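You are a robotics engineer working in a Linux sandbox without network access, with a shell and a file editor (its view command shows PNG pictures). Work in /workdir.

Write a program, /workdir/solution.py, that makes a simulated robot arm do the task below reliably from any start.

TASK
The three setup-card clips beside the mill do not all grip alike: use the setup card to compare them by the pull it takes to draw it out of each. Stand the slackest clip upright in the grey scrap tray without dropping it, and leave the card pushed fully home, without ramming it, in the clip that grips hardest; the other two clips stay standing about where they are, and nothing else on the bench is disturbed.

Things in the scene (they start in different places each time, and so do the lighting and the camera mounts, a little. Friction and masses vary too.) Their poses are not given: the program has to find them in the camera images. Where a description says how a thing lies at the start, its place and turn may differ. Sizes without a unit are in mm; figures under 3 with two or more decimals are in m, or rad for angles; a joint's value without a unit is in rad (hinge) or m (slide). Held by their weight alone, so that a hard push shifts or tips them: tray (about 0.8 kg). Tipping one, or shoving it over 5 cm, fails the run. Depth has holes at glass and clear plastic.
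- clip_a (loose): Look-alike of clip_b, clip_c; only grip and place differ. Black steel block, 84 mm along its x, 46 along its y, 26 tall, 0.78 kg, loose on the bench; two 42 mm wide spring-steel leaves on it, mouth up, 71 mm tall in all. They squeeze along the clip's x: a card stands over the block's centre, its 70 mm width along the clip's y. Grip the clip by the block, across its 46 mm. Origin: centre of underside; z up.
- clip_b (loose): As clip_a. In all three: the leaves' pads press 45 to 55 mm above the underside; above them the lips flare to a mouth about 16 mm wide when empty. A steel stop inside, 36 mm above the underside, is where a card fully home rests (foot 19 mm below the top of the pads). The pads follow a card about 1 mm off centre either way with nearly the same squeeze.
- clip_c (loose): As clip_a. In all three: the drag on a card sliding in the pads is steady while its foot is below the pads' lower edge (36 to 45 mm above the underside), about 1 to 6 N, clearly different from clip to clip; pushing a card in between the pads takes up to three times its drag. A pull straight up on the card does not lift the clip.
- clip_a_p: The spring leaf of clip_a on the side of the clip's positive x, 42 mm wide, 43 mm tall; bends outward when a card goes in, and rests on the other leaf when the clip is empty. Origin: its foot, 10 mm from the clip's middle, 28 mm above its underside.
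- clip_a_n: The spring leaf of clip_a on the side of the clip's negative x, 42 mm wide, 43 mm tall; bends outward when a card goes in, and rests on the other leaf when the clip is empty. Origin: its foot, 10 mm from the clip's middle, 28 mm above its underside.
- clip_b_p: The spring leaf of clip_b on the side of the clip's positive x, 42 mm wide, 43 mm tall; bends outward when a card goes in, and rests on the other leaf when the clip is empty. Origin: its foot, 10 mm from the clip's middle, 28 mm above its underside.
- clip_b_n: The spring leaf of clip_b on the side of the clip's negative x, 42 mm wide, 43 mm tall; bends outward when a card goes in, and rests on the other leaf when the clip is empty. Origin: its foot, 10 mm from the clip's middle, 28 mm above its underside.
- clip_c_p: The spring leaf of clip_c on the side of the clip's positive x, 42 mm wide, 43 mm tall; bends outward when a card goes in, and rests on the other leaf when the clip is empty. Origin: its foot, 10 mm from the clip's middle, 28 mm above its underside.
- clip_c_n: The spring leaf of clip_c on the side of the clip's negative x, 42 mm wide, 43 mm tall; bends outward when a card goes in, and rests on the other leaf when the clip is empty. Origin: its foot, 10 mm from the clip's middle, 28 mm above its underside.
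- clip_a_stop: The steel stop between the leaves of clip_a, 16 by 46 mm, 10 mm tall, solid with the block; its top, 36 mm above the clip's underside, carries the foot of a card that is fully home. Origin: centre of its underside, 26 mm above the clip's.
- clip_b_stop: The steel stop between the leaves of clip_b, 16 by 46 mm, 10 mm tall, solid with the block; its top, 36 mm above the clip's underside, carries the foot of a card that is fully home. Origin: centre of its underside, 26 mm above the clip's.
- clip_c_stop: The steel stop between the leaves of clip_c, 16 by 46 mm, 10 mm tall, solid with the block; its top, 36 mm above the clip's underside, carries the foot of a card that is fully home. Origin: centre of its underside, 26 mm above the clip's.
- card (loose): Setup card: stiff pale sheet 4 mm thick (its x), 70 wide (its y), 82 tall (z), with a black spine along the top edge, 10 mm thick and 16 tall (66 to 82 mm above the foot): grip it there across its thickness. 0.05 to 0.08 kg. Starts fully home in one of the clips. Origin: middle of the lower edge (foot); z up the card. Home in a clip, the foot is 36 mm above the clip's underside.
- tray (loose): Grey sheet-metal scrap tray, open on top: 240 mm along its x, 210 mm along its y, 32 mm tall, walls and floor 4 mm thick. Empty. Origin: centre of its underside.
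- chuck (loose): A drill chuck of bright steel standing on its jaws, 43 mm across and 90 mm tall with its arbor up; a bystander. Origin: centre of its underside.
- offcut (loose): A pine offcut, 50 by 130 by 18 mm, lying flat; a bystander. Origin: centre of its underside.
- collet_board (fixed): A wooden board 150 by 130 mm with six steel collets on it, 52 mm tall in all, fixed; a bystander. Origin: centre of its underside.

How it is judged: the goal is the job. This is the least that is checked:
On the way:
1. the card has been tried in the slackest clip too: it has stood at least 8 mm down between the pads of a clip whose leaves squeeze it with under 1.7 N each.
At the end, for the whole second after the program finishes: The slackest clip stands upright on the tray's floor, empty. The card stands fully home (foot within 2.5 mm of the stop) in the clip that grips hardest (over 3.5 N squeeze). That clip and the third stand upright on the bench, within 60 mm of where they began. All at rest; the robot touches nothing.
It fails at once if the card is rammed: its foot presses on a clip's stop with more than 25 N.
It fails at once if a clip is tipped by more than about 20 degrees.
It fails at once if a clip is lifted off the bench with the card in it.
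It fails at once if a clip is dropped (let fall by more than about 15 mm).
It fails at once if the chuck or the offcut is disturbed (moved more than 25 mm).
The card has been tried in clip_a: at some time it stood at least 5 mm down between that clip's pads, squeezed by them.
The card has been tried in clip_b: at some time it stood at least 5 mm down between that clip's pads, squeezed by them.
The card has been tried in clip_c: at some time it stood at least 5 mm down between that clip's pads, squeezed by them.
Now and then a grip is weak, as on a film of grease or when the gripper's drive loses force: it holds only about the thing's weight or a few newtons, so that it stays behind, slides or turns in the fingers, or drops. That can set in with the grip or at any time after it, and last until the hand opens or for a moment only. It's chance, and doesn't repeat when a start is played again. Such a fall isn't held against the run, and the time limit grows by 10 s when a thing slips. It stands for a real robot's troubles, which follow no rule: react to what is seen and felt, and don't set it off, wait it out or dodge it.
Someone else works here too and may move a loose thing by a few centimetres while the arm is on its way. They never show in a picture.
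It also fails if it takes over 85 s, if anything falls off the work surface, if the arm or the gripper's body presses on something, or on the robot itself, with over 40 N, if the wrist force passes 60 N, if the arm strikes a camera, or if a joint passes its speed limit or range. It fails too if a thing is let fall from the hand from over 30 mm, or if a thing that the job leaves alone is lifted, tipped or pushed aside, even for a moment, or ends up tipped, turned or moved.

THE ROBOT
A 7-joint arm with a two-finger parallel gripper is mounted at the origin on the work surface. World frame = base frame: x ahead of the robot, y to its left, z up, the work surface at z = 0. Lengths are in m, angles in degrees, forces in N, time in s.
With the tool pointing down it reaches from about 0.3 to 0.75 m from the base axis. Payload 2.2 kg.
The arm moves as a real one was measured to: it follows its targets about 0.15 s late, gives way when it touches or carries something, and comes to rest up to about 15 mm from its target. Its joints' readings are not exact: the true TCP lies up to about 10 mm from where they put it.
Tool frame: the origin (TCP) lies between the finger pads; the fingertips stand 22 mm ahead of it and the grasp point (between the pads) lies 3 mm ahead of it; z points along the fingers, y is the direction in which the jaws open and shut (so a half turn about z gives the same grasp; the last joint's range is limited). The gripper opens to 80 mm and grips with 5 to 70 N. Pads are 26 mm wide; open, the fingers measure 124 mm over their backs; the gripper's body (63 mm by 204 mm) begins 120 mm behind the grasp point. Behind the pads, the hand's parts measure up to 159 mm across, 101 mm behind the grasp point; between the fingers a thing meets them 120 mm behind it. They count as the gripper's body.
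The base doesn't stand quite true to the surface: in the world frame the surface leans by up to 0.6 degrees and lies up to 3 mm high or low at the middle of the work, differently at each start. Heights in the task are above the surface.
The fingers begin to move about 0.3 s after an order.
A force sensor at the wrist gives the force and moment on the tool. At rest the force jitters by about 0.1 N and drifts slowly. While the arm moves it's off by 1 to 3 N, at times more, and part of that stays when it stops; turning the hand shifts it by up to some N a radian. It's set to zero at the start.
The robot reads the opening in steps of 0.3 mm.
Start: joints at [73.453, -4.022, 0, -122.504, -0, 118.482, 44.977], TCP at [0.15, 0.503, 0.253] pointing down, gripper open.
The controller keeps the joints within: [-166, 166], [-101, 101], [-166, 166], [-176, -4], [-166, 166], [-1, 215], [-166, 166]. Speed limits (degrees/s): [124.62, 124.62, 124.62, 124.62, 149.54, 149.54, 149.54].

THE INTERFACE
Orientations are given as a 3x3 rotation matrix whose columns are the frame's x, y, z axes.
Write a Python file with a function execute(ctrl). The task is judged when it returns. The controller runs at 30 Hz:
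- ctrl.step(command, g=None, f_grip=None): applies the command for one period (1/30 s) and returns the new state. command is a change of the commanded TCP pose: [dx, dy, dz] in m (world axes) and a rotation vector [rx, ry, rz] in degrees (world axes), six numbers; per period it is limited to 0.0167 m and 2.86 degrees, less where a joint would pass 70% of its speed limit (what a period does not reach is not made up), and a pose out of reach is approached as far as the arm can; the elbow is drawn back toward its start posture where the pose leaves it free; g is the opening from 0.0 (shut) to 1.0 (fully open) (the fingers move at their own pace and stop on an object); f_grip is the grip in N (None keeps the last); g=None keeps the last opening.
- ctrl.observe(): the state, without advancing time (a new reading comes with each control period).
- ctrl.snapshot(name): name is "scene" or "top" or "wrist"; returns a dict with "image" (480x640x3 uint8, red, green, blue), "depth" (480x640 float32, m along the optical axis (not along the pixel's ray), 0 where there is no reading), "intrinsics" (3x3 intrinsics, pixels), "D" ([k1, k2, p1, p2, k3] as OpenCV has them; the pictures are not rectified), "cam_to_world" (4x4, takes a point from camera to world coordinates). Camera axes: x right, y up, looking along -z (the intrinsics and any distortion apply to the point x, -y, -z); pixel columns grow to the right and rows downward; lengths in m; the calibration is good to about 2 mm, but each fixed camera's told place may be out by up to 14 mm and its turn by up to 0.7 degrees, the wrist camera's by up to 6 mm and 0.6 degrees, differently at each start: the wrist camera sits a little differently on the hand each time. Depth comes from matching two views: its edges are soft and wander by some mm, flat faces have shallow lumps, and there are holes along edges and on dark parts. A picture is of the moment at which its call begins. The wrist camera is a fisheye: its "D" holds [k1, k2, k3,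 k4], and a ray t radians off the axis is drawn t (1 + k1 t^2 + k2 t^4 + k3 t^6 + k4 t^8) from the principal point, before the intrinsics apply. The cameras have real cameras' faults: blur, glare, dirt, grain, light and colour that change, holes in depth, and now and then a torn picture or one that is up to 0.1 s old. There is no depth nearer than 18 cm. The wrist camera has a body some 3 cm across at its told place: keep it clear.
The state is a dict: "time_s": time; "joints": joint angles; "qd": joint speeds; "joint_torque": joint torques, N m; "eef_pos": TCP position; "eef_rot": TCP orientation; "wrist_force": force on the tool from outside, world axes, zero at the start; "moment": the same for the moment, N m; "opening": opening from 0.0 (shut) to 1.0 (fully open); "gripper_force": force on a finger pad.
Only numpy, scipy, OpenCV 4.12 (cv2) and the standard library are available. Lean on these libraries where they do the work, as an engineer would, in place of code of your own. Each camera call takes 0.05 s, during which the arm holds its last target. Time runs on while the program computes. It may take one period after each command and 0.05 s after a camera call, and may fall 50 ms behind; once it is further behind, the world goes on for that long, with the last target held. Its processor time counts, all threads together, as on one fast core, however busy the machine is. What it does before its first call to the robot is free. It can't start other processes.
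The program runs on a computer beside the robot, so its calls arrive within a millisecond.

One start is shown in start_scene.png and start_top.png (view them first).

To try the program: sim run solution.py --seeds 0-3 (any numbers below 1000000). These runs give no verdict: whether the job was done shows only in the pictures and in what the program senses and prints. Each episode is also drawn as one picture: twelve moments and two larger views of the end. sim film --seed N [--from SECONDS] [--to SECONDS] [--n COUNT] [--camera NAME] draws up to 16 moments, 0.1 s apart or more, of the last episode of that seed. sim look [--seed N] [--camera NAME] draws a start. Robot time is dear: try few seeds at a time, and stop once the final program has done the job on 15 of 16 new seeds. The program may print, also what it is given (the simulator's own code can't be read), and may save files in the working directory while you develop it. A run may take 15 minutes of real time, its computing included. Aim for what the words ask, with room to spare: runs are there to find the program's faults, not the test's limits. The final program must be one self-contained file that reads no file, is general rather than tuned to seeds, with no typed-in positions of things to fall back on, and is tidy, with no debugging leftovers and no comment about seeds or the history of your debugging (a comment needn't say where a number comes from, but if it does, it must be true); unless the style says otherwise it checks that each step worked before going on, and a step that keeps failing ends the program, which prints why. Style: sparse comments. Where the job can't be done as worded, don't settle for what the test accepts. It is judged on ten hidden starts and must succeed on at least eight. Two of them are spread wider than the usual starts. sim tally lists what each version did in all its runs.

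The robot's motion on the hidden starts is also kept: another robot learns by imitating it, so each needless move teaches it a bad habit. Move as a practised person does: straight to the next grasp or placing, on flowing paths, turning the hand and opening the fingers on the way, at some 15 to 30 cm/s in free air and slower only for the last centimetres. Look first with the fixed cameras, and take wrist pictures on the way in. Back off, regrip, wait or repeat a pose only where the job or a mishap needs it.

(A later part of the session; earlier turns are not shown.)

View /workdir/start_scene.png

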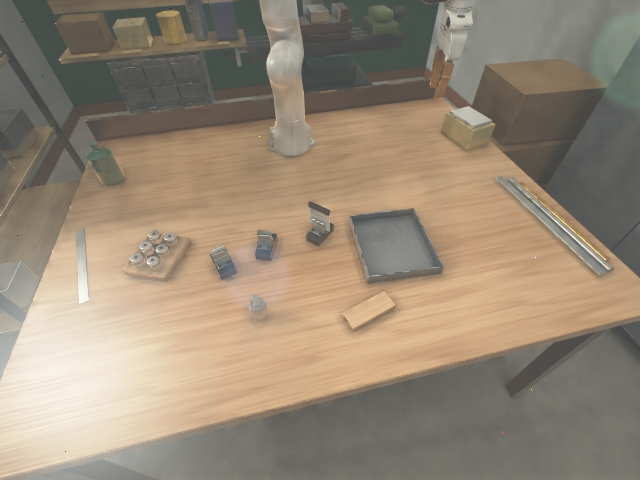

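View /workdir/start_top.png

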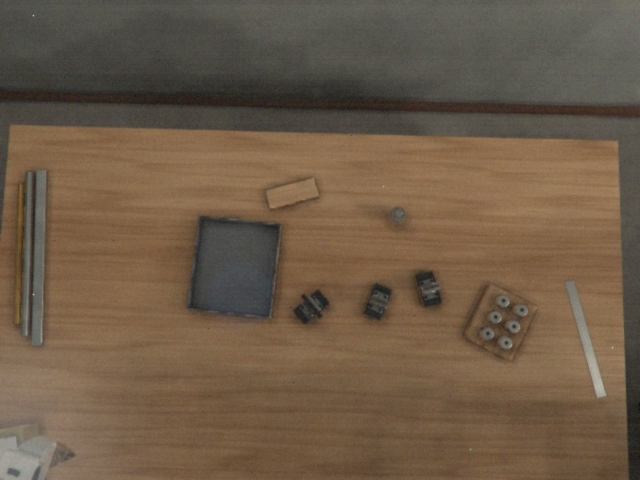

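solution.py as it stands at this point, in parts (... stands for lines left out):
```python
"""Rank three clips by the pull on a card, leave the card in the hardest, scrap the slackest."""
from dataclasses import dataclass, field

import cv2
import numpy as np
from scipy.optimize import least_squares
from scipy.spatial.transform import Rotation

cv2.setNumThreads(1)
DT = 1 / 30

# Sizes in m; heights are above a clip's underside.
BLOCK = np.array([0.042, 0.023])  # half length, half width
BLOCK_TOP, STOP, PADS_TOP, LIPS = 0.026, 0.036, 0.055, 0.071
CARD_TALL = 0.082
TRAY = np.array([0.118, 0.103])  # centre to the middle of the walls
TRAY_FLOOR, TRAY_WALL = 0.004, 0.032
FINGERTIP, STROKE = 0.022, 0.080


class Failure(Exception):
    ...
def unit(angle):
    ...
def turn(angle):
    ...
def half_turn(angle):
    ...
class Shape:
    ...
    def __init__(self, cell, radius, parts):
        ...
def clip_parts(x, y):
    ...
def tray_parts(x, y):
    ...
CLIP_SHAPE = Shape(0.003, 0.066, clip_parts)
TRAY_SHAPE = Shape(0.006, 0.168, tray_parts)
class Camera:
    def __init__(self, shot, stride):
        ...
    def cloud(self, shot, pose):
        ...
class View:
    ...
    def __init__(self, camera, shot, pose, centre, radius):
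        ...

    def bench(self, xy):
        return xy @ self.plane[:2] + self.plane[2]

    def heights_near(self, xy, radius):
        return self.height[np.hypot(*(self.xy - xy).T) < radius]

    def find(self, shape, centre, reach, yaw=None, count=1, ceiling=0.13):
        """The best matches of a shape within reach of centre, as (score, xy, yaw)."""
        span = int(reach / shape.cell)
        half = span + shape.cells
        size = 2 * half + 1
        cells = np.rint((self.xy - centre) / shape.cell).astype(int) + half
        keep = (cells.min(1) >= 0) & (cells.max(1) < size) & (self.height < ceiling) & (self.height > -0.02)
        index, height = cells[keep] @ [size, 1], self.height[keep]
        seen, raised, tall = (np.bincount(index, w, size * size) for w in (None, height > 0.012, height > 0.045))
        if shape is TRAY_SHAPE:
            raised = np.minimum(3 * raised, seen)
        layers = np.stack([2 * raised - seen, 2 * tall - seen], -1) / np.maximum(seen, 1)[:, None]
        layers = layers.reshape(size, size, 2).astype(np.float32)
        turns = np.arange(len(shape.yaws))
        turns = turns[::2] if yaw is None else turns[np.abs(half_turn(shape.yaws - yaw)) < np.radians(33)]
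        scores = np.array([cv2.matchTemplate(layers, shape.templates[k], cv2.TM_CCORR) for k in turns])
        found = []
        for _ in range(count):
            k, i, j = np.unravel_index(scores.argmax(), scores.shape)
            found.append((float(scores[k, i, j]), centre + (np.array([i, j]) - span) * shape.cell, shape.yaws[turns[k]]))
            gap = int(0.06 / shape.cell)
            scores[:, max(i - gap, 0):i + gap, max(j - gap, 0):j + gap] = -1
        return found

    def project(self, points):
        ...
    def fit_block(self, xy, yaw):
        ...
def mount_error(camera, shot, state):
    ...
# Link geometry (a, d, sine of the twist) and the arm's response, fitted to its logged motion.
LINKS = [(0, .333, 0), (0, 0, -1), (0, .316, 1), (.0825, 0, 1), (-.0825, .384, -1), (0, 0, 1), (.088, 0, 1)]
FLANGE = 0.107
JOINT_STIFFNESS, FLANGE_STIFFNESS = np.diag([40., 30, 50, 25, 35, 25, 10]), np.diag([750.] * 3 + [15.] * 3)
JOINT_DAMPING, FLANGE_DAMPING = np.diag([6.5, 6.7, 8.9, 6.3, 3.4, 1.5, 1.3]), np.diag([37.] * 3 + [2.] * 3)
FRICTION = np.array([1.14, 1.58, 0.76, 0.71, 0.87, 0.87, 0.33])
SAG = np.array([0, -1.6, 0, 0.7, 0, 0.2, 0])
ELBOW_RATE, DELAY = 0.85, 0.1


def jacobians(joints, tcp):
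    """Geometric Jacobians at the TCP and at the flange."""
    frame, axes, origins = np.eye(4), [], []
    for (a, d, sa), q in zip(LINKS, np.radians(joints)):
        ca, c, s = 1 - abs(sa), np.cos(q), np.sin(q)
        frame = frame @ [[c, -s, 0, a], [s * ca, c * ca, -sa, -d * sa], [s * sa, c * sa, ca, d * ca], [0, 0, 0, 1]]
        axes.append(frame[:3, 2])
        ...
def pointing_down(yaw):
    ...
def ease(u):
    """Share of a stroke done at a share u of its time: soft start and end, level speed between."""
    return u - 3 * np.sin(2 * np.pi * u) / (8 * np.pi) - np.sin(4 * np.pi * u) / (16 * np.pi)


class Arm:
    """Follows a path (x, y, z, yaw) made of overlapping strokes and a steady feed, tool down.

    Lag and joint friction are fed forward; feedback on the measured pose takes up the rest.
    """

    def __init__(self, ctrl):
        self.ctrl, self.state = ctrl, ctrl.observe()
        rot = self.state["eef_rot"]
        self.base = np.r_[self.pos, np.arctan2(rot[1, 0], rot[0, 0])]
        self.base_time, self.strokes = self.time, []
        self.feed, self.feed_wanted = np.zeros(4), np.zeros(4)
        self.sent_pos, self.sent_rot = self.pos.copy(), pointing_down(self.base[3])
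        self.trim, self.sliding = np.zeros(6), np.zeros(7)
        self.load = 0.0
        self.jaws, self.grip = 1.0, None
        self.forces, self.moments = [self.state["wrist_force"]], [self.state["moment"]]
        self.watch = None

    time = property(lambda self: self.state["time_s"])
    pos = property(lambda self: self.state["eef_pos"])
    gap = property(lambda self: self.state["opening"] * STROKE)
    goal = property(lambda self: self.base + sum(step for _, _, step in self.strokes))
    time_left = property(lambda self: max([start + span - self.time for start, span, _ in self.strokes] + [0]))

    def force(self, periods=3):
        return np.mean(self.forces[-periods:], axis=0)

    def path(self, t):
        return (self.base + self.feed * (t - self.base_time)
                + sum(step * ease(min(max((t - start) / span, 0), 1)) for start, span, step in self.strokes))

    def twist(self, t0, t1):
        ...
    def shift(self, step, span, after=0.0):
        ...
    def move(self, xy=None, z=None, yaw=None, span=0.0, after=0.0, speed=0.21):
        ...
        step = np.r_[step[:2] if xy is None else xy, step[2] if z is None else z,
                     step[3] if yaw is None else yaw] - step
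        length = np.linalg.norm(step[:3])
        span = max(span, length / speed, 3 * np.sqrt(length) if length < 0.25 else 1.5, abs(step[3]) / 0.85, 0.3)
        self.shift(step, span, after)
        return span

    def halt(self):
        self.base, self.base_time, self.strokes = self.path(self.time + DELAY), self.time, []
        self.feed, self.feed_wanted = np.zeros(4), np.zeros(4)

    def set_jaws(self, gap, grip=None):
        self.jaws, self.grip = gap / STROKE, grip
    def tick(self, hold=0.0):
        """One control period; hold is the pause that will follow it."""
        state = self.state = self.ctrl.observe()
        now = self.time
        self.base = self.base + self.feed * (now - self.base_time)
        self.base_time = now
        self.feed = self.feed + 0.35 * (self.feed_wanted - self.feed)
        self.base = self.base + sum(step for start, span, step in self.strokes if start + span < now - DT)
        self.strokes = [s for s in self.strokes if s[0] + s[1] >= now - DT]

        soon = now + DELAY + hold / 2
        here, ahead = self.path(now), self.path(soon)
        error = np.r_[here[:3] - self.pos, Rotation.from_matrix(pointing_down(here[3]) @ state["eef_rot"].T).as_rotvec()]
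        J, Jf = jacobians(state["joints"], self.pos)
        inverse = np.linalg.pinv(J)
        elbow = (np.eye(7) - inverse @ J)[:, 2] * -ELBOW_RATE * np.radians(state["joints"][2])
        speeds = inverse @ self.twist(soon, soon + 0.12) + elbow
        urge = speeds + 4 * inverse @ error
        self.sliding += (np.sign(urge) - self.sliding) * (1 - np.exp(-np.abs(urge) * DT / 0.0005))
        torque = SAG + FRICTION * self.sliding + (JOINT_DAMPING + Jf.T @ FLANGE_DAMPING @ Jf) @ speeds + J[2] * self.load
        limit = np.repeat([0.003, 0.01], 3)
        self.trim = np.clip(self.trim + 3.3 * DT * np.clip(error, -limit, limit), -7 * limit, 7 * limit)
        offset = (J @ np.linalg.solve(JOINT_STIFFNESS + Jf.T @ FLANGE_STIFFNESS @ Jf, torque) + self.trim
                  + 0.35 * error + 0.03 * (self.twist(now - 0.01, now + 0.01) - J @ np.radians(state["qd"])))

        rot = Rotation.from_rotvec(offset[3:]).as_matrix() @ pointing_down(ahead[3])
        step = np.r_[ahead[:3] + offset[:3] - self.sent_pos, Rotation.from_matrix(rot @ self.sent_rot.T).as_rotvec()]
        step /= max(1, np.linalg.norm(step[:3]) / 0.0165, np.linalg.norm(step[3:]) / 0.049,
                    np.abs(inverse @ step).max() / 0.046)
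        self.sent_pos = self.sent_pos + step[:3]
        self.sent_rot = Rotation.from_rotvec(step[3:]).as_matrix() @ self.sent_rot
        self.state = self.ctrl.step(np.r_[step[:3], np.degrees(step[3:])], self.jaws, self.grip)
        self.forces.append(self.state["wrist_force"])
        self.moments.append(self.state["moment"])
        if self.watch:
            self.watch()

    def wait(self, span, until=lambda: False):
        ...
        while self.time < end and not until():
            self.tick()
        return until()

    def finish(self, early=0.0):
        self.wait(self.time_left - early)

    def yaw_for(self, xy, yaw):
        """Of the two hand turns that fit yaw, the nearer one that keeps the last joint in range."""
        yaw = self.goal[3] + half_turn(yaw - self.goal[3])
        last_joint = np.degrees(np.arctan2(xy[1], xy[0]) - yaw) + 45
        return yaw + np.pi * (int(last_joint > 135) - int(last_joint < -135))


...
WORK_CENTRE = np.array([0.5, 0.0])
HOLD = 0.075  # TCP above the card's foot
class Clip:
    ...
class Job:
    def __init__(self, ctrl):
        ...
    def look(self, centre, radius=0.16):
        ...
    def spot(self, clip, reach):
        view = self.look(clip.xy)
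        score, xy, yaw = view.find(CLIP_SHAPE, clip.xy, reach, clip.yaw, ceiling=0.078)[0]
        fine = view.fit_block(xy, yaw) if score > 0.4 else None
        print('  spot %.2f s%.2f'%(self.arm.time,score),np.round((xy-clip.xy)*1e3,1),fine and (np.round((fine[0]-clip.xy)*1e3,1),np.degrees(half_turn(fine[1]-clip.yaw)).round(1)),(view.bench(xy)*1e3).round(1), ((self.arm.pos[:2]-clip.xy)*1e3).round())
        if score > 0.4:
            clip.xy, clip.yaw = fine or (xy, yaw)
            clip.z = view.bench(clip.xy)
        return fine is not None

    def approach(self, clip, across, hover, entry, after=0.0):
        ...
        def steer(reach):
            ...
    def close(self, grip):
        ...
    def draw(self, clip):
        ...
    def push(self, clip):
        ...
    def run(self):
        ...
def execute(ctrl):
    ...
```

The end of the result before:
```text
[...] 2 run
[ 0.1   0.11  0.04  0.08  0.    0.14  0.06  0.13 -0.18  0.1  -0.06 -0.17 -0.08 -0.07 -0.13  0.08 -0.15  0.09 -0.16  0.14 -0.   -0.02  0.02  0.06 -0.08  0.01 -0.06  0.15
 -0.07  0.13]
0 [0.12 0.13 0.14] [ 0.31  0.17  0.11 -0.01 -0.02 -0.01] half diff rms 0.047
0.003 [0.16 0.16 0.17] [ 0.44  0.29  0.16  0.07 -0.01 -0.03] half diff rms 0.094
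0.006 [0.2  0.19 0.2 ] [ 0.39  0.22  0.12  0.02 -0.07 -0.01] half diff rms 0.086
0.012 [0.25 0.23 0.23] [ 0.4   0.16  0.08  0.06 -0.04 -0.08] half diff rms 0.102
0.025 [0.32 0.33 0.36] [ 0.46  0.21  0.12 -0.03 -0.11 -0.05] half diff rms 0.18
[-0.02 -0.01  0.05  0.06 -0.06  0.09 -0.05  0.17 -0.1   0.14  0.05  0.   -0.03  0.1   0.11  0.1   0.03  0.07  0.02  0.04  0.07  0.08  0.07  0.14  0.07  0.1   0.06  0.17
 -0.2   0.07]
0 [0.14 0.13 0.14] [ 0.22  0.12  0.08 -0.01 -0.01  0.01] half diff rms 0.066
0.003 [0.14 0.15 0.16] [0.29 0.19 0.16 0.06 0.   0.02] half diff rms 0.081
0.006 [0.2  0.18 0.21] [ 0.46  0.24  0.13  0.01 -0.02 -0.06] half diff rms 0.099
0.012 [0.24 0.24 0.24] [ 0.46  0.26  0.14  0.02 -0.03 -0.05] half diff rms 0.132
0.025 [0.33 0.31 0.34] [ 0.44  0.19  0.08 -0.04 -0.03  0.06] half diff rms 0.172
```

```bash
cd /workdir; python3 - <<'E'
s=open('p_arm.py').read()
s=s.replace("""    goal = property(lambda self: self.base + sum(step for _, _, step in self.strokes))
""","""    goal = property(lambda self: self.base + self.feed * DT / FEED_BLEND + sum(step for _, _, step in self.strokes))
    weak = property(lambda self: self.state["gripper_force"] < 0.5 * self.grip)
""")
s=s.replace("ELBOW_RATE, DELAY = 0.85, 0.1\n","ELBOW_RATE, DELAY = 0.85, 0.1\nFEED_BLEND = 0.35\nLAST_JOINT_RANGE = np.radians(148)\n").replace("self.feed + 0.35 * (","self.feed + FEED_BLEND * (")
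s=s.replace("""        self.jaws, self.grip = 1.0, None
        self.forces, self.moments = [self.state["wrist_force"]], [self.state["moment"]]
        self.watch = None
""","""        self.jaws, self.grip = 1.0, 0.0
        self.lifts = [0.0]
        self.empty_gap = None
""")
s=s.replace("""    def force(self, periods=3):
        return np.mean(self.forces[-periods:], axis=0)
""","""    def force(self, periods):
        \"\"\"Mean upward force on the tool over the last periods.\"\"\"
        return np.mean(self.lifts[-periods:])
""")
a=s.index("    def halt(self)");b=s.index("    def tick(")
s=s[:a]+'''    def set_feed(self, upward):
        self.feed_wanted = np.array([0, 0, upward, 0])

    def halt(self):
        """Brake to a stop along the present course."""
        soon = self.time + DELAY
        self.feed = (self.path(soon + DT) - self.path(soon)) / DT
        self.base, self.base_time, self.strokes = self.path(soon) - self.feed * DELAY, self.time, []
        self.set_feed(0)

    def rest(self):
        """Stop at the height reached and leave off pressing."""
        self.feed[2] = self.trim[2] = 0
        self.set_feed(0)
        self.strokes = [(start, span, step * [1, 1, 0, 1]) for start, span, step in self.strokes]
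        self.base[2] = self.pos[2]

    def open(self, gap):
        self.jaws, self.empty_gap, self.load = gap / STROKE, None, 0.0

    def close(self, grip, width):
        """Grip a thing of the given width; from here on its loss raises Lost."""
        self.jaws, self.grip = 0.0, grip
        self.wait(1.2, lambda: self.gap < width + 0.002 and not self.weak)
        self.empty_gap = width - 0.006
        self.wait(0.06)
        if self.gap > width + 0.006:
            raise Lost

'''+s[b:]
s=s.replace("""np.degrees(step[3:])], self.jaws, self.grip)
        self.forces.append(self.state["wrist_force"])
        self.moments.append(self.state["moment"])
        if self.watch:
            self.watch()
""","""np.degrees(step[3:])], self.jaws, self.grip or None)
        self.lifts.append(self.state["wrist_force"][2])
        if self.empty_gap and self.gap < self.empty_gap:
            raise Lost
""")
a=s.index("    def yaw_for(")
s=s[:a]+'''    def yaw_range(self, xy):
        """The hand's turns that keep the last joint in range over a place."""
        return np.arctan2(xy[1], xy[0]) + np.pi / 4 + np.array([-LAST_JOINT_RANGE, LAST_JOINT_RANGE])

    def yaw_for(self, xy, yaw):
        """Of the two hand turns that fit yaw, the nearer one within range."""
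        yaw = self.goal[3] + half_turn(yaw - self.goal[3])
        low, high = self.yaw_range(xy)
        return yaw + np.pi * (int(yaw < low) - int(yaw > high))


'''
open('p_arm.py','w').write(s)
s=open('p_head.py').read()
s=s.replace('''def unit(''','''class Lost(Exception):
    """The thing is not, or no longer, properly between the fingers."""


def unit(''')
s=s.replace("CARD_TALL = 0.082","CLIP_WEIGHT = 7.65\nCARD_TALL, SPINE = 0.082, 0.010")
open('p_head.py','w').write(s)
E
cat > p_job.py <<'E'
# ---------------------------------------------------------------- the job

WORK_CENTRE = np.array([0.5, 0.0])
CARD_HOLD, CLIP_HOLD = 0.075, FINGERTIP + 0.007  # TCP above the foot of the card, of a clip
CARD_GRIP, CLIP_GRIP = 40, 60
CARD_GAP, CLIP_GAP = 0.03, 0.068
HOVER = 0.175
DRAW_SPEED = 0.011  # the force sensor's noise grows with speed
TOO_CLOSE = 0.2  # N between two pulls, below which they are repeated
HARDEST_PUSH = 19
TRIES = 4


@dataclass(eq=False)
class Clip:
    xy: np.ndarray
    yaw: float
    z: float = 0.0
    seen: bool = False
    pulls: list = field(default_factory=list)

    @property
    def pull(self):
        return np.mean(self.pulls)


class Job:
    def __init__(self, ctrl):
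        self.ctrl = ctrl
        self.calibrate()
        self.survey()
        self.arm = Arm(ctrl)
        self.hold = CARD_HOLD
        self.offsets = []

    # ---- looking

    def calibrate(self):
        for _ in range(TRIES):
            state, shot = self.ctrl.observe(), self.ctrl.snapshot("wrist")
            self.wrist = Camera(shot, 2)
            self.mount = mount_error(self.wrist, shot, state)
            if self.mount is not None:
                return
        raise Failure("the wrist camera does not show the fingertips")

    def survey(self):
        for _ in range(TRIES):
            shot = self.ctrl.snapshot("top")
            view = View(Camera(shot, 1), shot, shot["cam_to_world"], WORK_CENTRE, 0.75)
            found = view.find(CLIP_SHAPE, WORK_CENTRE, (0.3, 0.5), count=3)
            tray_score, self.tray_xy, self.tray_yaw = view.find(TRAY_SHAPE, WORK_CENTRE, (0.3, 0.62))[0]
            card_points = [(view.heights_near(xy, 0.04) > 0.085).sum() for _, xy, _ in found]
            if found[-1][0] > 0.52 and tray_score > 0.42 and max(card_points) > 10:
                self.clips = [Clip(xy, yaw) for _, xy, yaw in found]
                self.holder = self.clips[np.argmax(card_points)]
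                self.clutter = view.standing([clip.xy for clip in self.clips])
                return
        raise Failure("the top camera does not show three clips, the card and the tray")

    def look(self, centre, radius=0.17):
        self.arm.tick(hold=0.05)
        shot = self.ctrl.snapshot("wrist")
        pose = np.array(shot["cam_to_world"])
        pose[:3, 3] -= self.arm.state["eef_rot"] @ self.mount
        return View(self.wrist, shot, pose, centre, radius)

    def spot(self, clip, reach, any_turn=False):
        """Update a clip's place from a wrist picture; returns the view if its outline was clear."""
        view = self.look(clip.xy, reach + 0.11)
        score, xy, yaw = view.find(CLIP_SHAPE, clip.xy, reach, None if any_turn else clip.yaw, ceiling=0.08)[0]
        fitted = view.fit_block(xy, yaw) if score > 0.45 else None
        print('  spot %.2f s%.2f'%(self.arm.time,score),np.round((xy-clip.xy)*1e3,1),fitted and (np.round((fitted[0]-clip.xy)*1e3,1),np.degrees(half_turn(fitted[1]-clip.yaw)).round(1)),(view.bench(xy)*1e3).round(1), ((self.arm.pos[:2]-clip.xy)*1e3).round()) #DBG
        if fitted is None:
            return None
        if not clip.seen:
            self.register(clip, fitted[0] - clip.xy, view)
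        clip.xy, clip.yaw = fitted
        return view

    def register(self, clip, offset, view):
        """Shift what only the top camera has seen by that camera's apparent error."""
        clip.seen = True
        before = sum(self.offsets) / max(len(self.offsets), 1)
        self.offsets.append(before + offset)
        change = np.mean(self.offsets, axis=0) - before
        self.tray_xy, self.clutter = self.tray_xy + change, self.clutter + change
        for other in self.clips:
            if not other.seen:
                other.xy, other.z = other.xy + change, view.bench(clip.xy)

    def card_top(self, view, clip):
        """Height of the card's top edge if it stands in the clip, else None."""
        local = np.abs((view.xy - clip.xy) @ turn(clip.yaw))
        heights = view.height[(local[:, 0] < 0.012) & (local[:, 1] < 0.035)]
        heights = heights[(heights > 0.1) & (heights < 0.15)]
        return np.percentile(heights, 70) if len(heights) > 15 else None

    def approach(self, clip, across, hover, entry, after=0.0):
        """Travel to a clip and start down to the entry height, steering by wrist pictures."""
        arm, levels = self.arm, []
        arm.move(clip.xy, clip.z + hover, arm.yaw_for(clip.xy, clip.yaw + across), after=after)
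        arm.finish(early=0.6)

        def steer(reach):
            before = clip.xy
            view = self.spot(clip, reach)
            if view:
                levels.append(view.bench(clip.xy))
                clip.z = np.median(levels)
                arm.move(clip.xy, yaw=arm.goal[3] + half_turn(clip.yaw + across - arm.goal[3]), span=0.4)
            return view, np.linalg.norm(clip.xy - before) if view else np.inf

        for attempt in range(3 * TRIES):
            view, change = steer(0.06 if attempt < TRIES else 0.08)
            if change < 0.008 and len(levels) > 1 and np.linalg.norm(arm.pos[:2] - clip.xy) < 0.015:
                break
            arm.wait(0.1)
            arm.finish(early=0.25)
        else:
            raise Failure("a clip is not to be seen where it stood")
        arm.move(z=clip.z + entry(view), span=0.7)
        arm.wait(0.25)
        for _ in range(TRIES):
            if steer(0.03)[1] < 0.0015:
                break
        return view

    # ---- the card

    def take_card(self, clip):
        """Grip the card where it stands in the clip, and leave it fully home."""
        arm = self.arm
        arm.open(CARD_GAP)
        view = self.approach(clip, np.pi / 2, HOVER + 0.01, lambda view: self.card_foot(view, clip) + CARD_HOLD + 0.02)
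        foot = self.card_foot(view, clip)
        arm.move(z=clip.z + foot + CARD_HOLD, span=0.6)
        arm.finish(early=0.35)
        arm.close(CARD_GRIP, SPINE)
        self.hold = arm.pos[2] - clip.z - foot
        print('took %.2f'%arm.time, self.card_top(view,clip), self.hold, arm.gap) #DBG
        if foot > STOP:
            self.seat(clip, sure=False)

    def card_foot(self, view, clip):
        top = self.card_top(view, clip)
        if top is None:
            raise Failure("the card has fallen, and a card that lies flat cannot be put back")
        return top - CARD_TALL if top - CARD_TALL > STOP + 0.003 else STOP

    def regrip(self, clip, highest_foot):
        """Take a new grip on the card in the clip, the fingers staying close around it."""
        arm = self.arm
        print(f"{arm.time:.1f} s: the grip on the card does not hold; gripping again")
        arm.rest()
        arm.open(SPINE + 0.008)
        arm.wait(0.8, lambda: arm.gap > SPINE + 0.003)
        arm.move(z=clip.z + CARD_HOLD + STOP + 0.6 * np.clip(highest_foot - STOP, 0, 0.022))
        arm.finish(early=0.25)
        arm.close(CARD_GRIP, SPINE)
        self.hold = CARD_HOLD

    def press(self, clip, sure):
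        """Feed the card down; True if it met something firm, False if the fingers slid."""
        arm = self.arm
        firm = min(3 * max(clip.pulls, default=6) + 5, HARDEST_PUSH)
        sliding = None
        while True:
            foot = arm.pos[2] - clip.z - self.hold
            force = arm.force(2) - self.free_force
            if sure and foot < STOP + 0.007:
                sliding = min(arm.force(6) - self.free_force, 6) if sliding is None else sliding
                firm = min(firm, sliding + 3.5)
            if force > firm:
                return True
            if foot < STOP - (0.005 if sure else 0.012) or (arm.weak and foot < PADS_TOP):
                return False
            arm.set_feed(-(0.028 if sure and foot > STOP + 0.008 else 0.012) * (1 - force / (HARDEST_PUSH + 3)))
            arm.tick()

    def seat(self, clip, sure=True):
        """Push the card home; returns how far it had slid out of the fingers, as far as that shows."""
        arm = self.arm
        for _ in range(TRIES):
            if not self.press(clip, sure):
                self.regrip(clip, PADS_TOP + 0.003)
                sure = False
                continue
            arm.rest()
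            hold = arm.pos[2] - clip.z - STOP
            print('stop %.2f'%arm.time, round(hold-self.hold,4), arm.force(2).round(1)) #DBG
            if hold > CARD_HOLD + 0.03:
                arm.move(z=clip.z + HOVER)
                self.approach(clip, np.pi / 2, HOVER, lambda view: self.hold + LIPS + 0.003)
                continue
            slid, self.hold = (hold - self.hold) * sure, hold
            if hold > CARD_HOLD + 0.015 or arm.weak:
                self.regrip(clip, STOP)
            return slid
        raise Failure("the card does not go home in a clip")

    def draw(self, clip):
        """Draw the card out slowly and note the pull: the force in the pads less that clear of them."""
        arm = self.arm
        for _ in range(TRIES):
            start, rise, lift = arm.pos[2], [0.0], [0.0]
            arm.set_feed(DRAW_SPEED)
            while rise[-1] < 0.031 and not arm.weak:
                arm.tick()
                rise.append(arm.pos[2] - start)
                lift.append(arm.force(1))
            arm.set_feed(0)
            if not arm.weak:
                rise, lift = np.array(rise), np.array(lift)
                self.free_force = lift[rise > PADS_TOP - STOP + 0.003].mean()
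                clip.pulls.append(self.free_force - lift[(rise > 0.0015) & (rise < PADS_TOP - STOP - 0.002)].mean())
                print(f"{arm.time:.1f} s: clip {self.clips.index(clip) + 1} holds the card with {clip.pulls[-1]:.2f} N")
                return
            if rise[-1] < PADS_TOP - STOP:
                self.regrip(clip, STOP + rise[-1])
            if rise[-1] > 0.002:
                self.seat(clip, sure=rise[-1] >= PADS_TOP - STOP)
        raise Failure("the grip on the card keeps failing")

    def to_try(self):
        """The clips whose pull is unknown, or too close to another's to tell."""
        unknown = [clip for clip in self.clips if not clip.pulls]
        return unknown or [a for a in self.clips for b in self.clips
                           if a is not b and len(a.pulls) < 2 and abs(a.pull - b.pull) < TOO_CLOSE]

    def next_clip(self):
        return min(self.to_try(), key=lambda clip: np.linalg.norm(clip.xy - self.arm.pos[:2]), default=None) \
            or max(self.clips, key=lambda clip: clip.pull)

    def pass_card_on(self):
        """Draw the card from its clip and seat it in the next."""
        arm, source = self.arm, self.holder
        self.draw(source)
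        try:
            target = self.next_clip()
            if target is not source:
                arm.move(z=source.z + self.hold + 0.1)
                arm.wait(0.2)
                self.approach(target, np.pi / 2, self.hold + 0.1, lambda view: self.hold + LIPS)
                arm.finish(early=0.25)
        except Lost:
            source.pulls.pop()
            raise
        self.holder = target
        if self.seat(target) > 0.0025:
            print(f"{arm.time:.1f} s: the card has slid in the fingers; its last pull does not count")
            source.pulls.pop()

    def compare(self):
        arm = self.arm
        for _ in range(TRIES):
            try:
                self.take_card(self.holder)
                while self.to_try() or self.holder is not self.next_clip():
                    if arm.time > 70:
                        raise Failure("the clips could not be ranked in time")
                    self.pass_card_on()
            except Lost:
                print(f"{arm.time:.1f} s: the card has left the fingers")
                arm.halt()
                self.let_go(CARD_GAP, self.holder.z + HOVER + 0.01)
                arm.finish(early=0.2)
                continue
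            self.let_go(CLIP_GAP, self.holder.z + HOVER)
            arm.wait(1, lambda: arm.pos[2] > self.holder.z + 0.15)
            return
        raise Failure("the card keeps leaving the fingers")

    def let_go(self, gap, z):
        arm = self.arm
        loose = min(arm.gap + 0.005, gap - 0.002)
        arm.open(gap)
        arm.wait(0.8, lambda: arm.gap > loose)
        arm.move(z=z)

    # ---- the slackest clip

    def route(self, start, end, obstacles):
        """The least sideways bow that takes a low clip past all obstacles; None if there is none."""
        side = unit(np.arctan2(*(end - start)[::-1]) + np.pi / 2)
        u = np.linspace(0, 1, 41)[:, None]
        tree = cKDTree(obstacles)
        room = min(0.085, tree.query(start)[0] - 0.004, tree.query(end)[0] - 0.004)
        for bow in sorted(np.arange(-10, 11) * 0.02, key=abs):
            path = start + (end - start) * ease(u) + side * bow * ease(1 - np.abs(2 * u - 1))
            reach = np.linalg.norm(path, axis=1)
            if tree.query(path)[0].min() > room and reach.min() > min(0.31, reach[0] - 0.005) and reach.max() < 0.73:
                return side * bow
        return None

    def drop_point(self):
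        reach = np.linalg.norm(self.tray_xy)
        return self.tray_xy * (1 - np.clip(reach - 0.68, 0, 0.035) / reach)

    def lift_clip(self, clip):
        """Grip the clip by its block and start lifting; returns the places of the tall things around."""
        arm = self.arm
        arm.open(CLIP_GAP)
        view = self.approach(clip, 0, HOVER, lambda view: CLIP_HOLD + 0.04)
        around = View(self.wrist, view.shot, view.pose, clip.xy, 0.35).standing([clip.xy])
        arm.move(z=clip.z + CLIP_HOLD, span=0.8)
        free = arm.force(10)
        if arm.wait(arm.time_left - 0.25, lambda: arm.force(2) - free > 9):
            arm.rest()
            raise Lost
        arm.close(CLIP_GRIP, 2 * BLOCK[1])
        self.free_force = free
        ring = [other.xy + 0.045 * unit(a) for other in self.clips if other is not clip for a in np.arange(0, 6.2, 0.4)]
        return np.vstack([self.clutter, around, ring])

    def carry_clip(self, clip, obstacles):
        """Carry the clip to the tray, as low as the things on the way allow."""
        arm, start, end = self.arm, self.arm.goal, self.drop_point()
        bow = self.route(start[:2], end, obstacles)
        height = TRAY_WALL + 0.023 if bow is not None else STOP + CARD_TALL + 0.025
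        arm.load = CLIP_WEIGHT
        rising = arm.move(z=start[2] + height)
        arm.wait(rising - (0.25 if bow is not None else 0.35), lambda: arm.weak)
        print('lift %.2f'%arm.time, bow, arm.force(5)-self.free_force, arm.pos[2]-start[2], arm.gap) #DBG
        if arm.weak or arm.force(5) - self.free_force > -0.5 * CLIP_WEIGHT:
            arm.halt()
            self.set_down(start[2])
            raise Lost
        bow = np.zeros(2) if bow is None else bow
        span = arm.move(end, yaw=np.clip(start[3], *arm.yaw_range(end)),
                        span=np.hypot(np.linalg.norm(end - start[:2]), 2 * np.linalg.norm(bow)) / 0.2)
        arm.shift(np.r_[bow, 0, 0], span / 2)
        arm.shift(np.r_[-bow, 0, 0], span / 2, after=span / 2)
        arm.finish(early=0.6)
        for _ in range(TRIES):
            view = self.look(self.tray_xy, 0.3)
            score, xy, yaw = view.find(TRAY_SHAPE, self.tray_xy, 0.07, self.tray_yaw, ceiling=0.045)[0]
            print('tray %.2f'%arm.time, round(score,2), (xy-self.tray_xy).round(3), view.bench(xy).round(4)) #DBG
            if score > 0.2:
                self.tray_xy, self.tray_yaw = xy, yaw
                break
            arm.wait(0.1)
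        else:
            print(f"{arm.time:.1f} s: no clear view of the tray; going by the top camera")
        arm.move(self.drop_point(), span=0.5)
        arm.wait(2, lambda: np.linalg.norm(arm.pos[:2] - arm.goal[:2]) < 0.035)
        self.set_down(start[2] - clip.z + view.bench(self.tray_xy) + TRAY_FLOOR)

    def set_down(self, z):
        """Lower the hand until what it carries is borne from below, at about the height z."""
        arm = self.arm

        def borne():
            return arm.force(2) - self.free_force > -0.3 * CLIP_WEIGHT and arm.pos[2] < z + 0.025

        if arm.goal[2] > z + 0.012:
            arm.move(z=z + 0.012)
            arm.wait(arm.time_left - 0.2, borne)
        arm.set_feed(-0.025)
        landed = arm.wait(2.5, lambda: borne() or arm.pos[2] < z - 0.012)
        print('down %.2f'%arm.time, round(arm.pos[2]-z,4), borne()) #DBG
        arm.rest()
        if not landed:
            raise Failure("the clip does not come down")

    def in_tray(self, clip):
        return (np.abs((clip.xy - self.tray_xy) @ turn(self.tray_yaw)) < TRAY - 0.02).all()

    def scrap(self, clip):
        arm = self.arm
        for _ in range(TRIES):
            try:
                self.carry_clip(clip, self.lift_clip(clip))
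                height = 0.13
            except Lost:
                print(f"{arm.time:.1f} s: the grip on the clip does not hold")
                arm.halt()
                height = HOVER
            clip.xy, clip.yaw = arm.pos[:2], arm.goal[3]
            self.let_go(CLIP_GAP, clip.z + height)
            arm.finish(early=0.15)
            if not any(self.spot(clip, 0.06, any_turn=True) for _ in range(TRIES)):
                raise Failure("the clip is not to be seen standing upright")
            if self.in_tray(clip):
                arm.finish()
                return
        raise Failure("the clip does not get into the tray")

    def run(self):
        self.free_force = 0.0
        self.compare()
        self.scrap(min(self.clips, key=lambda clip: clip.pull))
        print("Done. Pulls:", ", ".join(f"{clip.pull:.2f} N" for clip in self.clips))


def execute(ctrl):
    try:
        Job(ctrl).run()
    except Failure as why:
        print("Stopped:", why)
E
python3 - <<'E'
s=open('p_vision.py').read()
a=s.index("        span = int(reach");b=s.index("        if shape is TRAY")
s=s[:a]+'''        span = (np.broadcast_to(reach, 2) / shape.cell).astype(int)
        size = 2 * (span + shape.cells) + 1
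        cells = np.rint((self.xy - centre) / shape.cell).astype(int) + size // 2
        keep = ((cells >= 0) & (cells < size)).all(1) & (self.height < ceiling) & (self.height > -0.02)
        index, height = cells[keep] @ [size[1], 1], self.height[keep]
        seen, raised, tall = (np.bincount(index, w, size.prod()) for w in (None, height > 0.012, height > 0.045))
'''+s[b:]
s=s.replace("layers.reshape(size, size, 2)","layers.reshape(*size, 2)")
s=s.replace('''    def find(self''','''    def standing(self, apart_from):
        """Places, on a 1 cm grid, of whatever stands in a low carry's way, apart from the given clips."""
        cells, counts = np.unique(np.rint(self.xy[(self.height > 0.042) & (self.height < 0.125)] * 100),
                                  axis=0, return_counts=True)
        places = cells[counts >= 4] / 100
        return places[cKDTree(apart_from).query(places)[0] > 0.055]

    def find(self''')
open('p_vision.py','w').write(s)
s=open('p_head.py').read()
s=s.replace("from scipy.spatial.transform","from scipy.spatial import cKDTree\nfrom scipy.spatial.transform")
open('p_head.py','w').write(s)
E
cat > mk.sh <<'E'
cat p_head.py p_vision.py p_arm.py p_job.py | grep -v '#DBG' > solution.py; cat p_head.py p_vision.py p_arm.py p_job.py p_dev.py > dev.py
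E
sh mk.sh; sim run dev.py --seeds 2-5
```

```text
seed 2: ran (35.85 s, 0.28 s of it while the program computed)
  peaks (forces smoothed over 0.04 s; joint_speed as a share of its limit): {'wrist_N': 9.66, 'joint_speed': 0.55}; upsets: ['clip_a was moved 19 mm at 9.3 s']
  printed:
      spot 2.07 s0.38 [-3. -9.] None 3.1 [-44.  42.]
      spot 2.42 s0.71 [ -3. -12.] (array([ -3.3, -11.2]), np.float64(-3.0)) 2.6 [-2.  4.]
      spot 2.70 s0.72 [0. 0.] (array([ 0.2, -0.2]), np.float64(0.3)) 2.5 [2. 8.]
      spot 2.98 s0.69 [3. 0.] (array([-0.2,  0. ]), np.float64(-0.2)) 2.2 [-0. -1.]
    took 3.97 0.11826198560688338 0.0764883010507447 0.007596521739130434
    7.0 s: clip 3 holds the card with 0.98 N
      spot 8.33 s0.35 [-3. -3.] None 1.9 [-24.  73.]
      spot 8.68 s0.64 [-9. -3.] (array([-6.9, -5.5]), np.float64(-1.3)) 1.0 [-1.  5.]
      spot 8.97 s0.64 [0. 3.] (array([-1.3,  2.9]), np.float64(1.1)) 0.9 [5. 5.]
      spot 9.25 s0.67 [0. 0.] (array([0.1, 0.1]), np.float64(0.1)) 0.8 [ 0. -2.]
    stop 11.43 0.0004 5.4
    14.3 s: clip 1 holds the card with 2.01 N
      spot 15.53 s0.48 [12. -3.] (array([13.4, -4. ]), np.float64(-3.8)) -0.0 [31. 27.]
      spot 15.88 s0.72 [0. 0.] (array([ 0.3, -0.3]), np.float64(0.3)) -0.2 [-3.  2.]
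      spot 16.17 s0.74 [0. 0.] (array([-0.1, -0.2]), np.float64(0.1)) -0.3 [-1. -1.]
    stop 18.18 -0.0002 4.2
    21.1 s: clip 2 holds the card with 0.51 N
      spot 22.22 s0.89 [0. 0.] (array([ 0.6, -0.3]), np.float64(-0.4)) 0.5 [-32. -35.]
      spot 22.57 s0.77 [0. 0.] (array([-0.4,  0.2]), np.float64(-0.1)) 0.7 [-7. -7.]
      spot 22.85 s0.62 [0. 0.] (array([-0. ,  0.3]), np.float64(0.1)) 0.8 [4. 5.]
    stop 25.03 0.0003 5.3
      spot 26.57 s0.58 [-6. -3.] (array([-0.3,  1.2]), np.float64(0.1)) 0.2 [45. 47.]
      spot 26.92 s0.79 [-6. -3.] (array([-1.4, -0.7]), np.float64(-0.0)) -0.2 [6. 6.]
      spot 27.20 s0.78 [-3. -3.] (array([-0.3, -0.2]), np.float64(0.3)) -0.3 [1. 0.]
    lift 28.98 [-0.15960937  0.01117358] -9.230687744318125 0.02595527710371555 0.043533913043478256
    tray 31.88 0.7 [-0.006  0.006] 0.0055
    down 33.03 0.0003 True
      spot 34.33 s0.77 [-3. -3.] None 7.3 [-0. -1.]
      spot 34.42 s0.76 [0. 0.] (array([3. , 0.2]), np.float64(-0.1)) 7.3 [-0. -0.]
    Done. Pulls: 2.01 N, 0.51 N, 0.98 N
    log 49868 end 34.5
seed 3: ran (33.17 s, 0.32 s of it while the program computed)
  peaks (forces smoothed over 0.04 s; joint_speed as a share of its limit): {'wrist_N': 9.58, 'joint_speed': 0.55}; upsets: ['clip_a was moved 25 mm at 2.5 s']
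  printed:
      spot 3.51 s0.61 [0. 3.] (array([1.3, 3.3]), np.float64(1.5)) 0.2 [-9. 25.]
      spot 3.86 s0.67 [0. 0.] (array([-0.2, -0.6]), np.float64(-0.3)) 0.1 [-1. -1.]
      spot 4.14 s0.67 [3. 0.] (array([0. , 0.3]), np.float64(0.4)) 0.3 [0. 1.]
    took 5.12 0.11821338189915168 0.07595069892840092 0.007596521739130434
    8.1 s: clip 3 holds the card with 0.95 N
      spot 9.36 s0.88 [-9. 21.] (array([-9.8, 20.7]), np.float64(-2.4)) 1.7 [-41. -72.]
      spot 9.71 s0.89 [0. 0.] (array([-0.1,  0.6]), np.float64(-0.4)) 2.5 [ -5. -45.]
      spot 9.99 s0.58 [0. 0.] (array([0.2, 0.3]), np.float64(0.1)) 3.2 [4. 8.]
      spot 10.28 s0.60 [0. 0.] (array([-0.2,  0.4]), np.float64(-0.2)) 3.2 [3. 5.]
    stop 12.29 -0.0008 4.2
    15.2 s: clip 2 holds the card with 0.38 N
      spot 16.32 s0.63 [ 6. -6.] (array([ 7.4, -7.4]), np.float64(-1.8)) 2.9 [ 16. -49.]
      spot 16.68 s0.66 [0. 0.] (array([0.2, 1.5]), np.float64(0.3)) 3.4 [-3. -5.]
      spot 16.96 s0.67 [0. 0.] (array([0. , 0.4]), np.float64(0.1)) 3.4 [-2.  4.]
    stop 19.11 -0.0003 5.8
    22.0 s: clip 1 holds the card with 1.97 N
    stop 23.81 -0.0 5.7
      spot 25.38 s0.82 [-3.  3.] (array([-0.2,  3.6]), np.float64(-0.4)) 3.3 [-16.  61.]
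      spot 25.73 s0.79 [-3.  0.] (array([ 0.1, -0.4]), np.float64(0.2)) 3.1 [-2.  6.]
      spot 26.01 s0.78 [-3.  3.] (array([-0.6, -0.3]), np.float64(0.2)) 3.0 [-0. -0.]
    lift 27.79 [ 0.07613526 -0.02456464] -9.13018445431941 0.026000989494795852 0.043241739130434775
    tray 29.12 0.48 [ 0.    -0.006] 0.006
    down 30.38 0.0046 True
      spot 31.68 s0.76 [-3.  0.] (array([ 2. , -0.6]), np.float64(0.2)) 8.2 [-2. -1.]
    Done. Pulls: 1.97 N, 0.38 N, 0.95 N
    log 06012 end 31.8
seed 4: ran (35.68 s, 0.28 s of it while the program computed)
  peaks (forces smoothed over 0.04 s; joint_speed as a share of its limit): {'wrist_N': 9.71, 'joint_speed': 0.49}
  printed:
      spot 2.22 s0.64 [15. -9.] (array([14.9, -9.7]), np.float64(2.3)) 1.9 [-39.  41.]
      spot 2.57 s0.69 [ 0. -3.] (array([ 0. , -0.8]), np.float64(0.4)) 1.8 [-7.  7.]
      spot 2.85 s0.72 [0. 0.] (array([-0.8, -0.3]), np.float64(0.2)) 1.6 [0. 1.]
    took 3.83 0.11857704475427598 0.07649596340720821 0.007596521739130434
    6.9 s: clip 3 holds the card with 0.91 N
      spot 8.10 s0.60 [ 0. -3.] (array([-2.3, -0.3]), np.float64(-4.0)) 2.8 [20. 83.]
      spot 8.45 s0.56 [ 0. -3.] (array([-0.2, -1.6]), np.float64(0.5)) 2.3 [3. 9.]
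      spot 8.73 s0.70 [0. 0.] (array([-0.9, -0.8]), np.float64(0.4)) 2.1 [1. 3.]
    stop 11.08 -0.0 5.0
    14.0 s: clip 2 holds the card with 2.00 N
      spot 14.88 s0.89 [-3.  0.] (array([-2.7,  0.4]), np.float64(-1.8)) 2.3 [-65.  19.]
      spot 15.23 s0.75 [ 0. -3.] (array([-0.1, -1.2]), np.float64(-0.4)) 2.2 [-6.  2.]
      spot 15.52 s0.72 [0. 0.] (array([ 0.1, -0.4]), np.float64(0.3)) 2.1 [-1.  1.]
    stop 17.63 0.0002 3.6
    20.5 s: clip 1 holds the card with 0.55 N
      spot 21.43 s0.33 [-3.  3.] None 2.1 [ 62. -19.]
      spot 21.78 s0.64 [ 0. -3.] (array([ 0.1, -0.3]), np.float64(0.4)) 2.3 [ 6. -3.]
      spot 22.07 s0.71 [0. 0.] (array([-0.2,  0.1]), np.float64(0.0)) 2.3 [-1.  0.]
      spot 22.35 s0.71 [0. 0.] (array([0.5, 0. ]), np.float64(-0.3)) 2.2 [ 1. -0.]
    stop 24.53 -0.0001 4.9
      spot 26.43 s0.92 [0. 3.] (array([0.2, 3.1]), np.float64(0.1)) 2.2 [-45.  14.]
      spot 26.78 s0.80 [0. 0.] (array([ 0.5, -0.4]), np.float64(0.1)) 2.2 [-5. -0.]
      spot 27.07 s0.82 [-3.  3.] (array([-0.1,  0. ]), np.float64(0.1)) 2.0 [-1.  0.]
    lift 28.88 [0.13565894 0.03459264] -10.156014491607376 0.026547417850013258 0.043533913043478256
    tray 31.68 0.47 [0. 0.] 0.0023
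    down 32.87 0.0002 True
      spot 34.20 s0.81 [0. 3.] (array([ 1.7, -0.3]), np.float64(-0.0)) 4.6 [-1. -1.]
    Done. Pulls: 0.55 N, 2.00 N, 0.91 N
    log 73884 end 34.3
seed 5: ran (35.73 s, 0.3 s of it while the program computed)
  peaks (forces smoothed over 0.04 s; joint_speed as a share of its limit): {'wrist_N': 9.73, 'joint_speed': 0.3}
  printed:
      spot 3.23 s0.68 [ 3. -6.] (array([ 4.9, -6.1]), np.float64(-3.8)) -0.1 [-16.  28.]
      spot 3.58 s0.69 [ 0. -3.] (array([-0.2, -0.6]), np.float64(-0.3)) -0.4 [-2.  3.]
      spot 3.87 s0.68 [0. 0.] (array([-0.1,  0.2]), np.float64(-0.1)) -0.5 [0. 2.]
    took 4.85 0.11805558783301455 0.07646524311882844 0.007596521739130434
    7.9 s: clip 2 holds the card with 1.02 N
      spot 8.85 s0.82 [ 0. -3.] (array([ 0.8, -0.7]), np.float64(-3.5)) -0.3 [-20.  66.]
      spot 9.20 s0.76 [0. 0.] (array([-0.3, -0.1]), np.float64(-0.3)) -1.0 [-3.  7.]
      spot 9.48 s0.69 [-3.  0.] (array([-0.2, -0. ]), np.float64(0.2)) -1.1 [-0. -0.]
    stop 11.73 -0.0002 4.5
    14.6 s: clip 3 holds the card with 1.94 N
      spot 16.10 s0.76 [-3.  3.] (array([-0.2, -0.5]), np.float64(-1.3)) 0.5 [  2. -76.]
      spot 16.45 s0.68 [ 0. -3.] (array([0.6, 0.3]), np.float64(-0.3)) 1.3 [-0. -6.]
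      spot 16.73 s0.65 [0. 0.] (array([-0.1,  0.1]), np.float64(-0.0)) 1.1 [ 0. -1.]
    stop 18.72 0.0002 5.0
    21.6 s: clip 1 holds the card with 0.63 N
      spot 23.05 s0.78 [-3. -3.] (array([ 0. , -0.9]), np.float64(-0.1)) -0.2 [-3. 79.]
      spot 23.40 s0.72 [0. 0.] (array([0.2, 1. ]), np.float64(-0.4)) -0.9 [0. 6.]
      spot 23.68 s0.69 [0. 0.] (array([-0.2, -0.1]), np.float64(0.3)) -1.1 [-0. -0.]
    stop 25.87 -0.0002 7.4
      spot 27.93 s0.37 [-3.  0.] None 0.2 [  3. -91.]
      spot 28.28 s0.78 [-3.  3.] (array([-0.2,  2.1]), np.float64(0.0)) 1.2 [-1. -8.]
      spot 28.57 s0.80 [-3.  0.] (array([-0.1,  0.3]), np.float64(-0.0)) 1.3 [ 1. -3.]
      spot 28.85 s0.79 [-3.  0.] (array([-0.2,  0.2]), np.float64(-0.1)) 1.1 [ 0. -1.]
    lift 30.67 [-0. -0.] -8.631689449018745 0.026121757822847265 0.043533913043478256
    tray 31.67 0.38 [0.    0.006] 0.0029
    down 32.92 0.0014 True
      spot 34.25 s0.80 [0. 3.] (array([1.3, 0. ]), np.float64(-0.1)) 5.4 [-1.  0.]
    Done. Pulls: 0.63 N, 1.02 N, 1.94 N
    log 30883 end 34.4
seed 2 drawn, picture: /workdir/pics/film_21_2.png
seed 3 drawn, picture: /workdir/pics/film_21_3.png
seed 4 drawn, picture: /workdir/pics/film_21_4.png
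seed 5 drawn, picture: /workdir/pics/film_21_5.png
4 run
```

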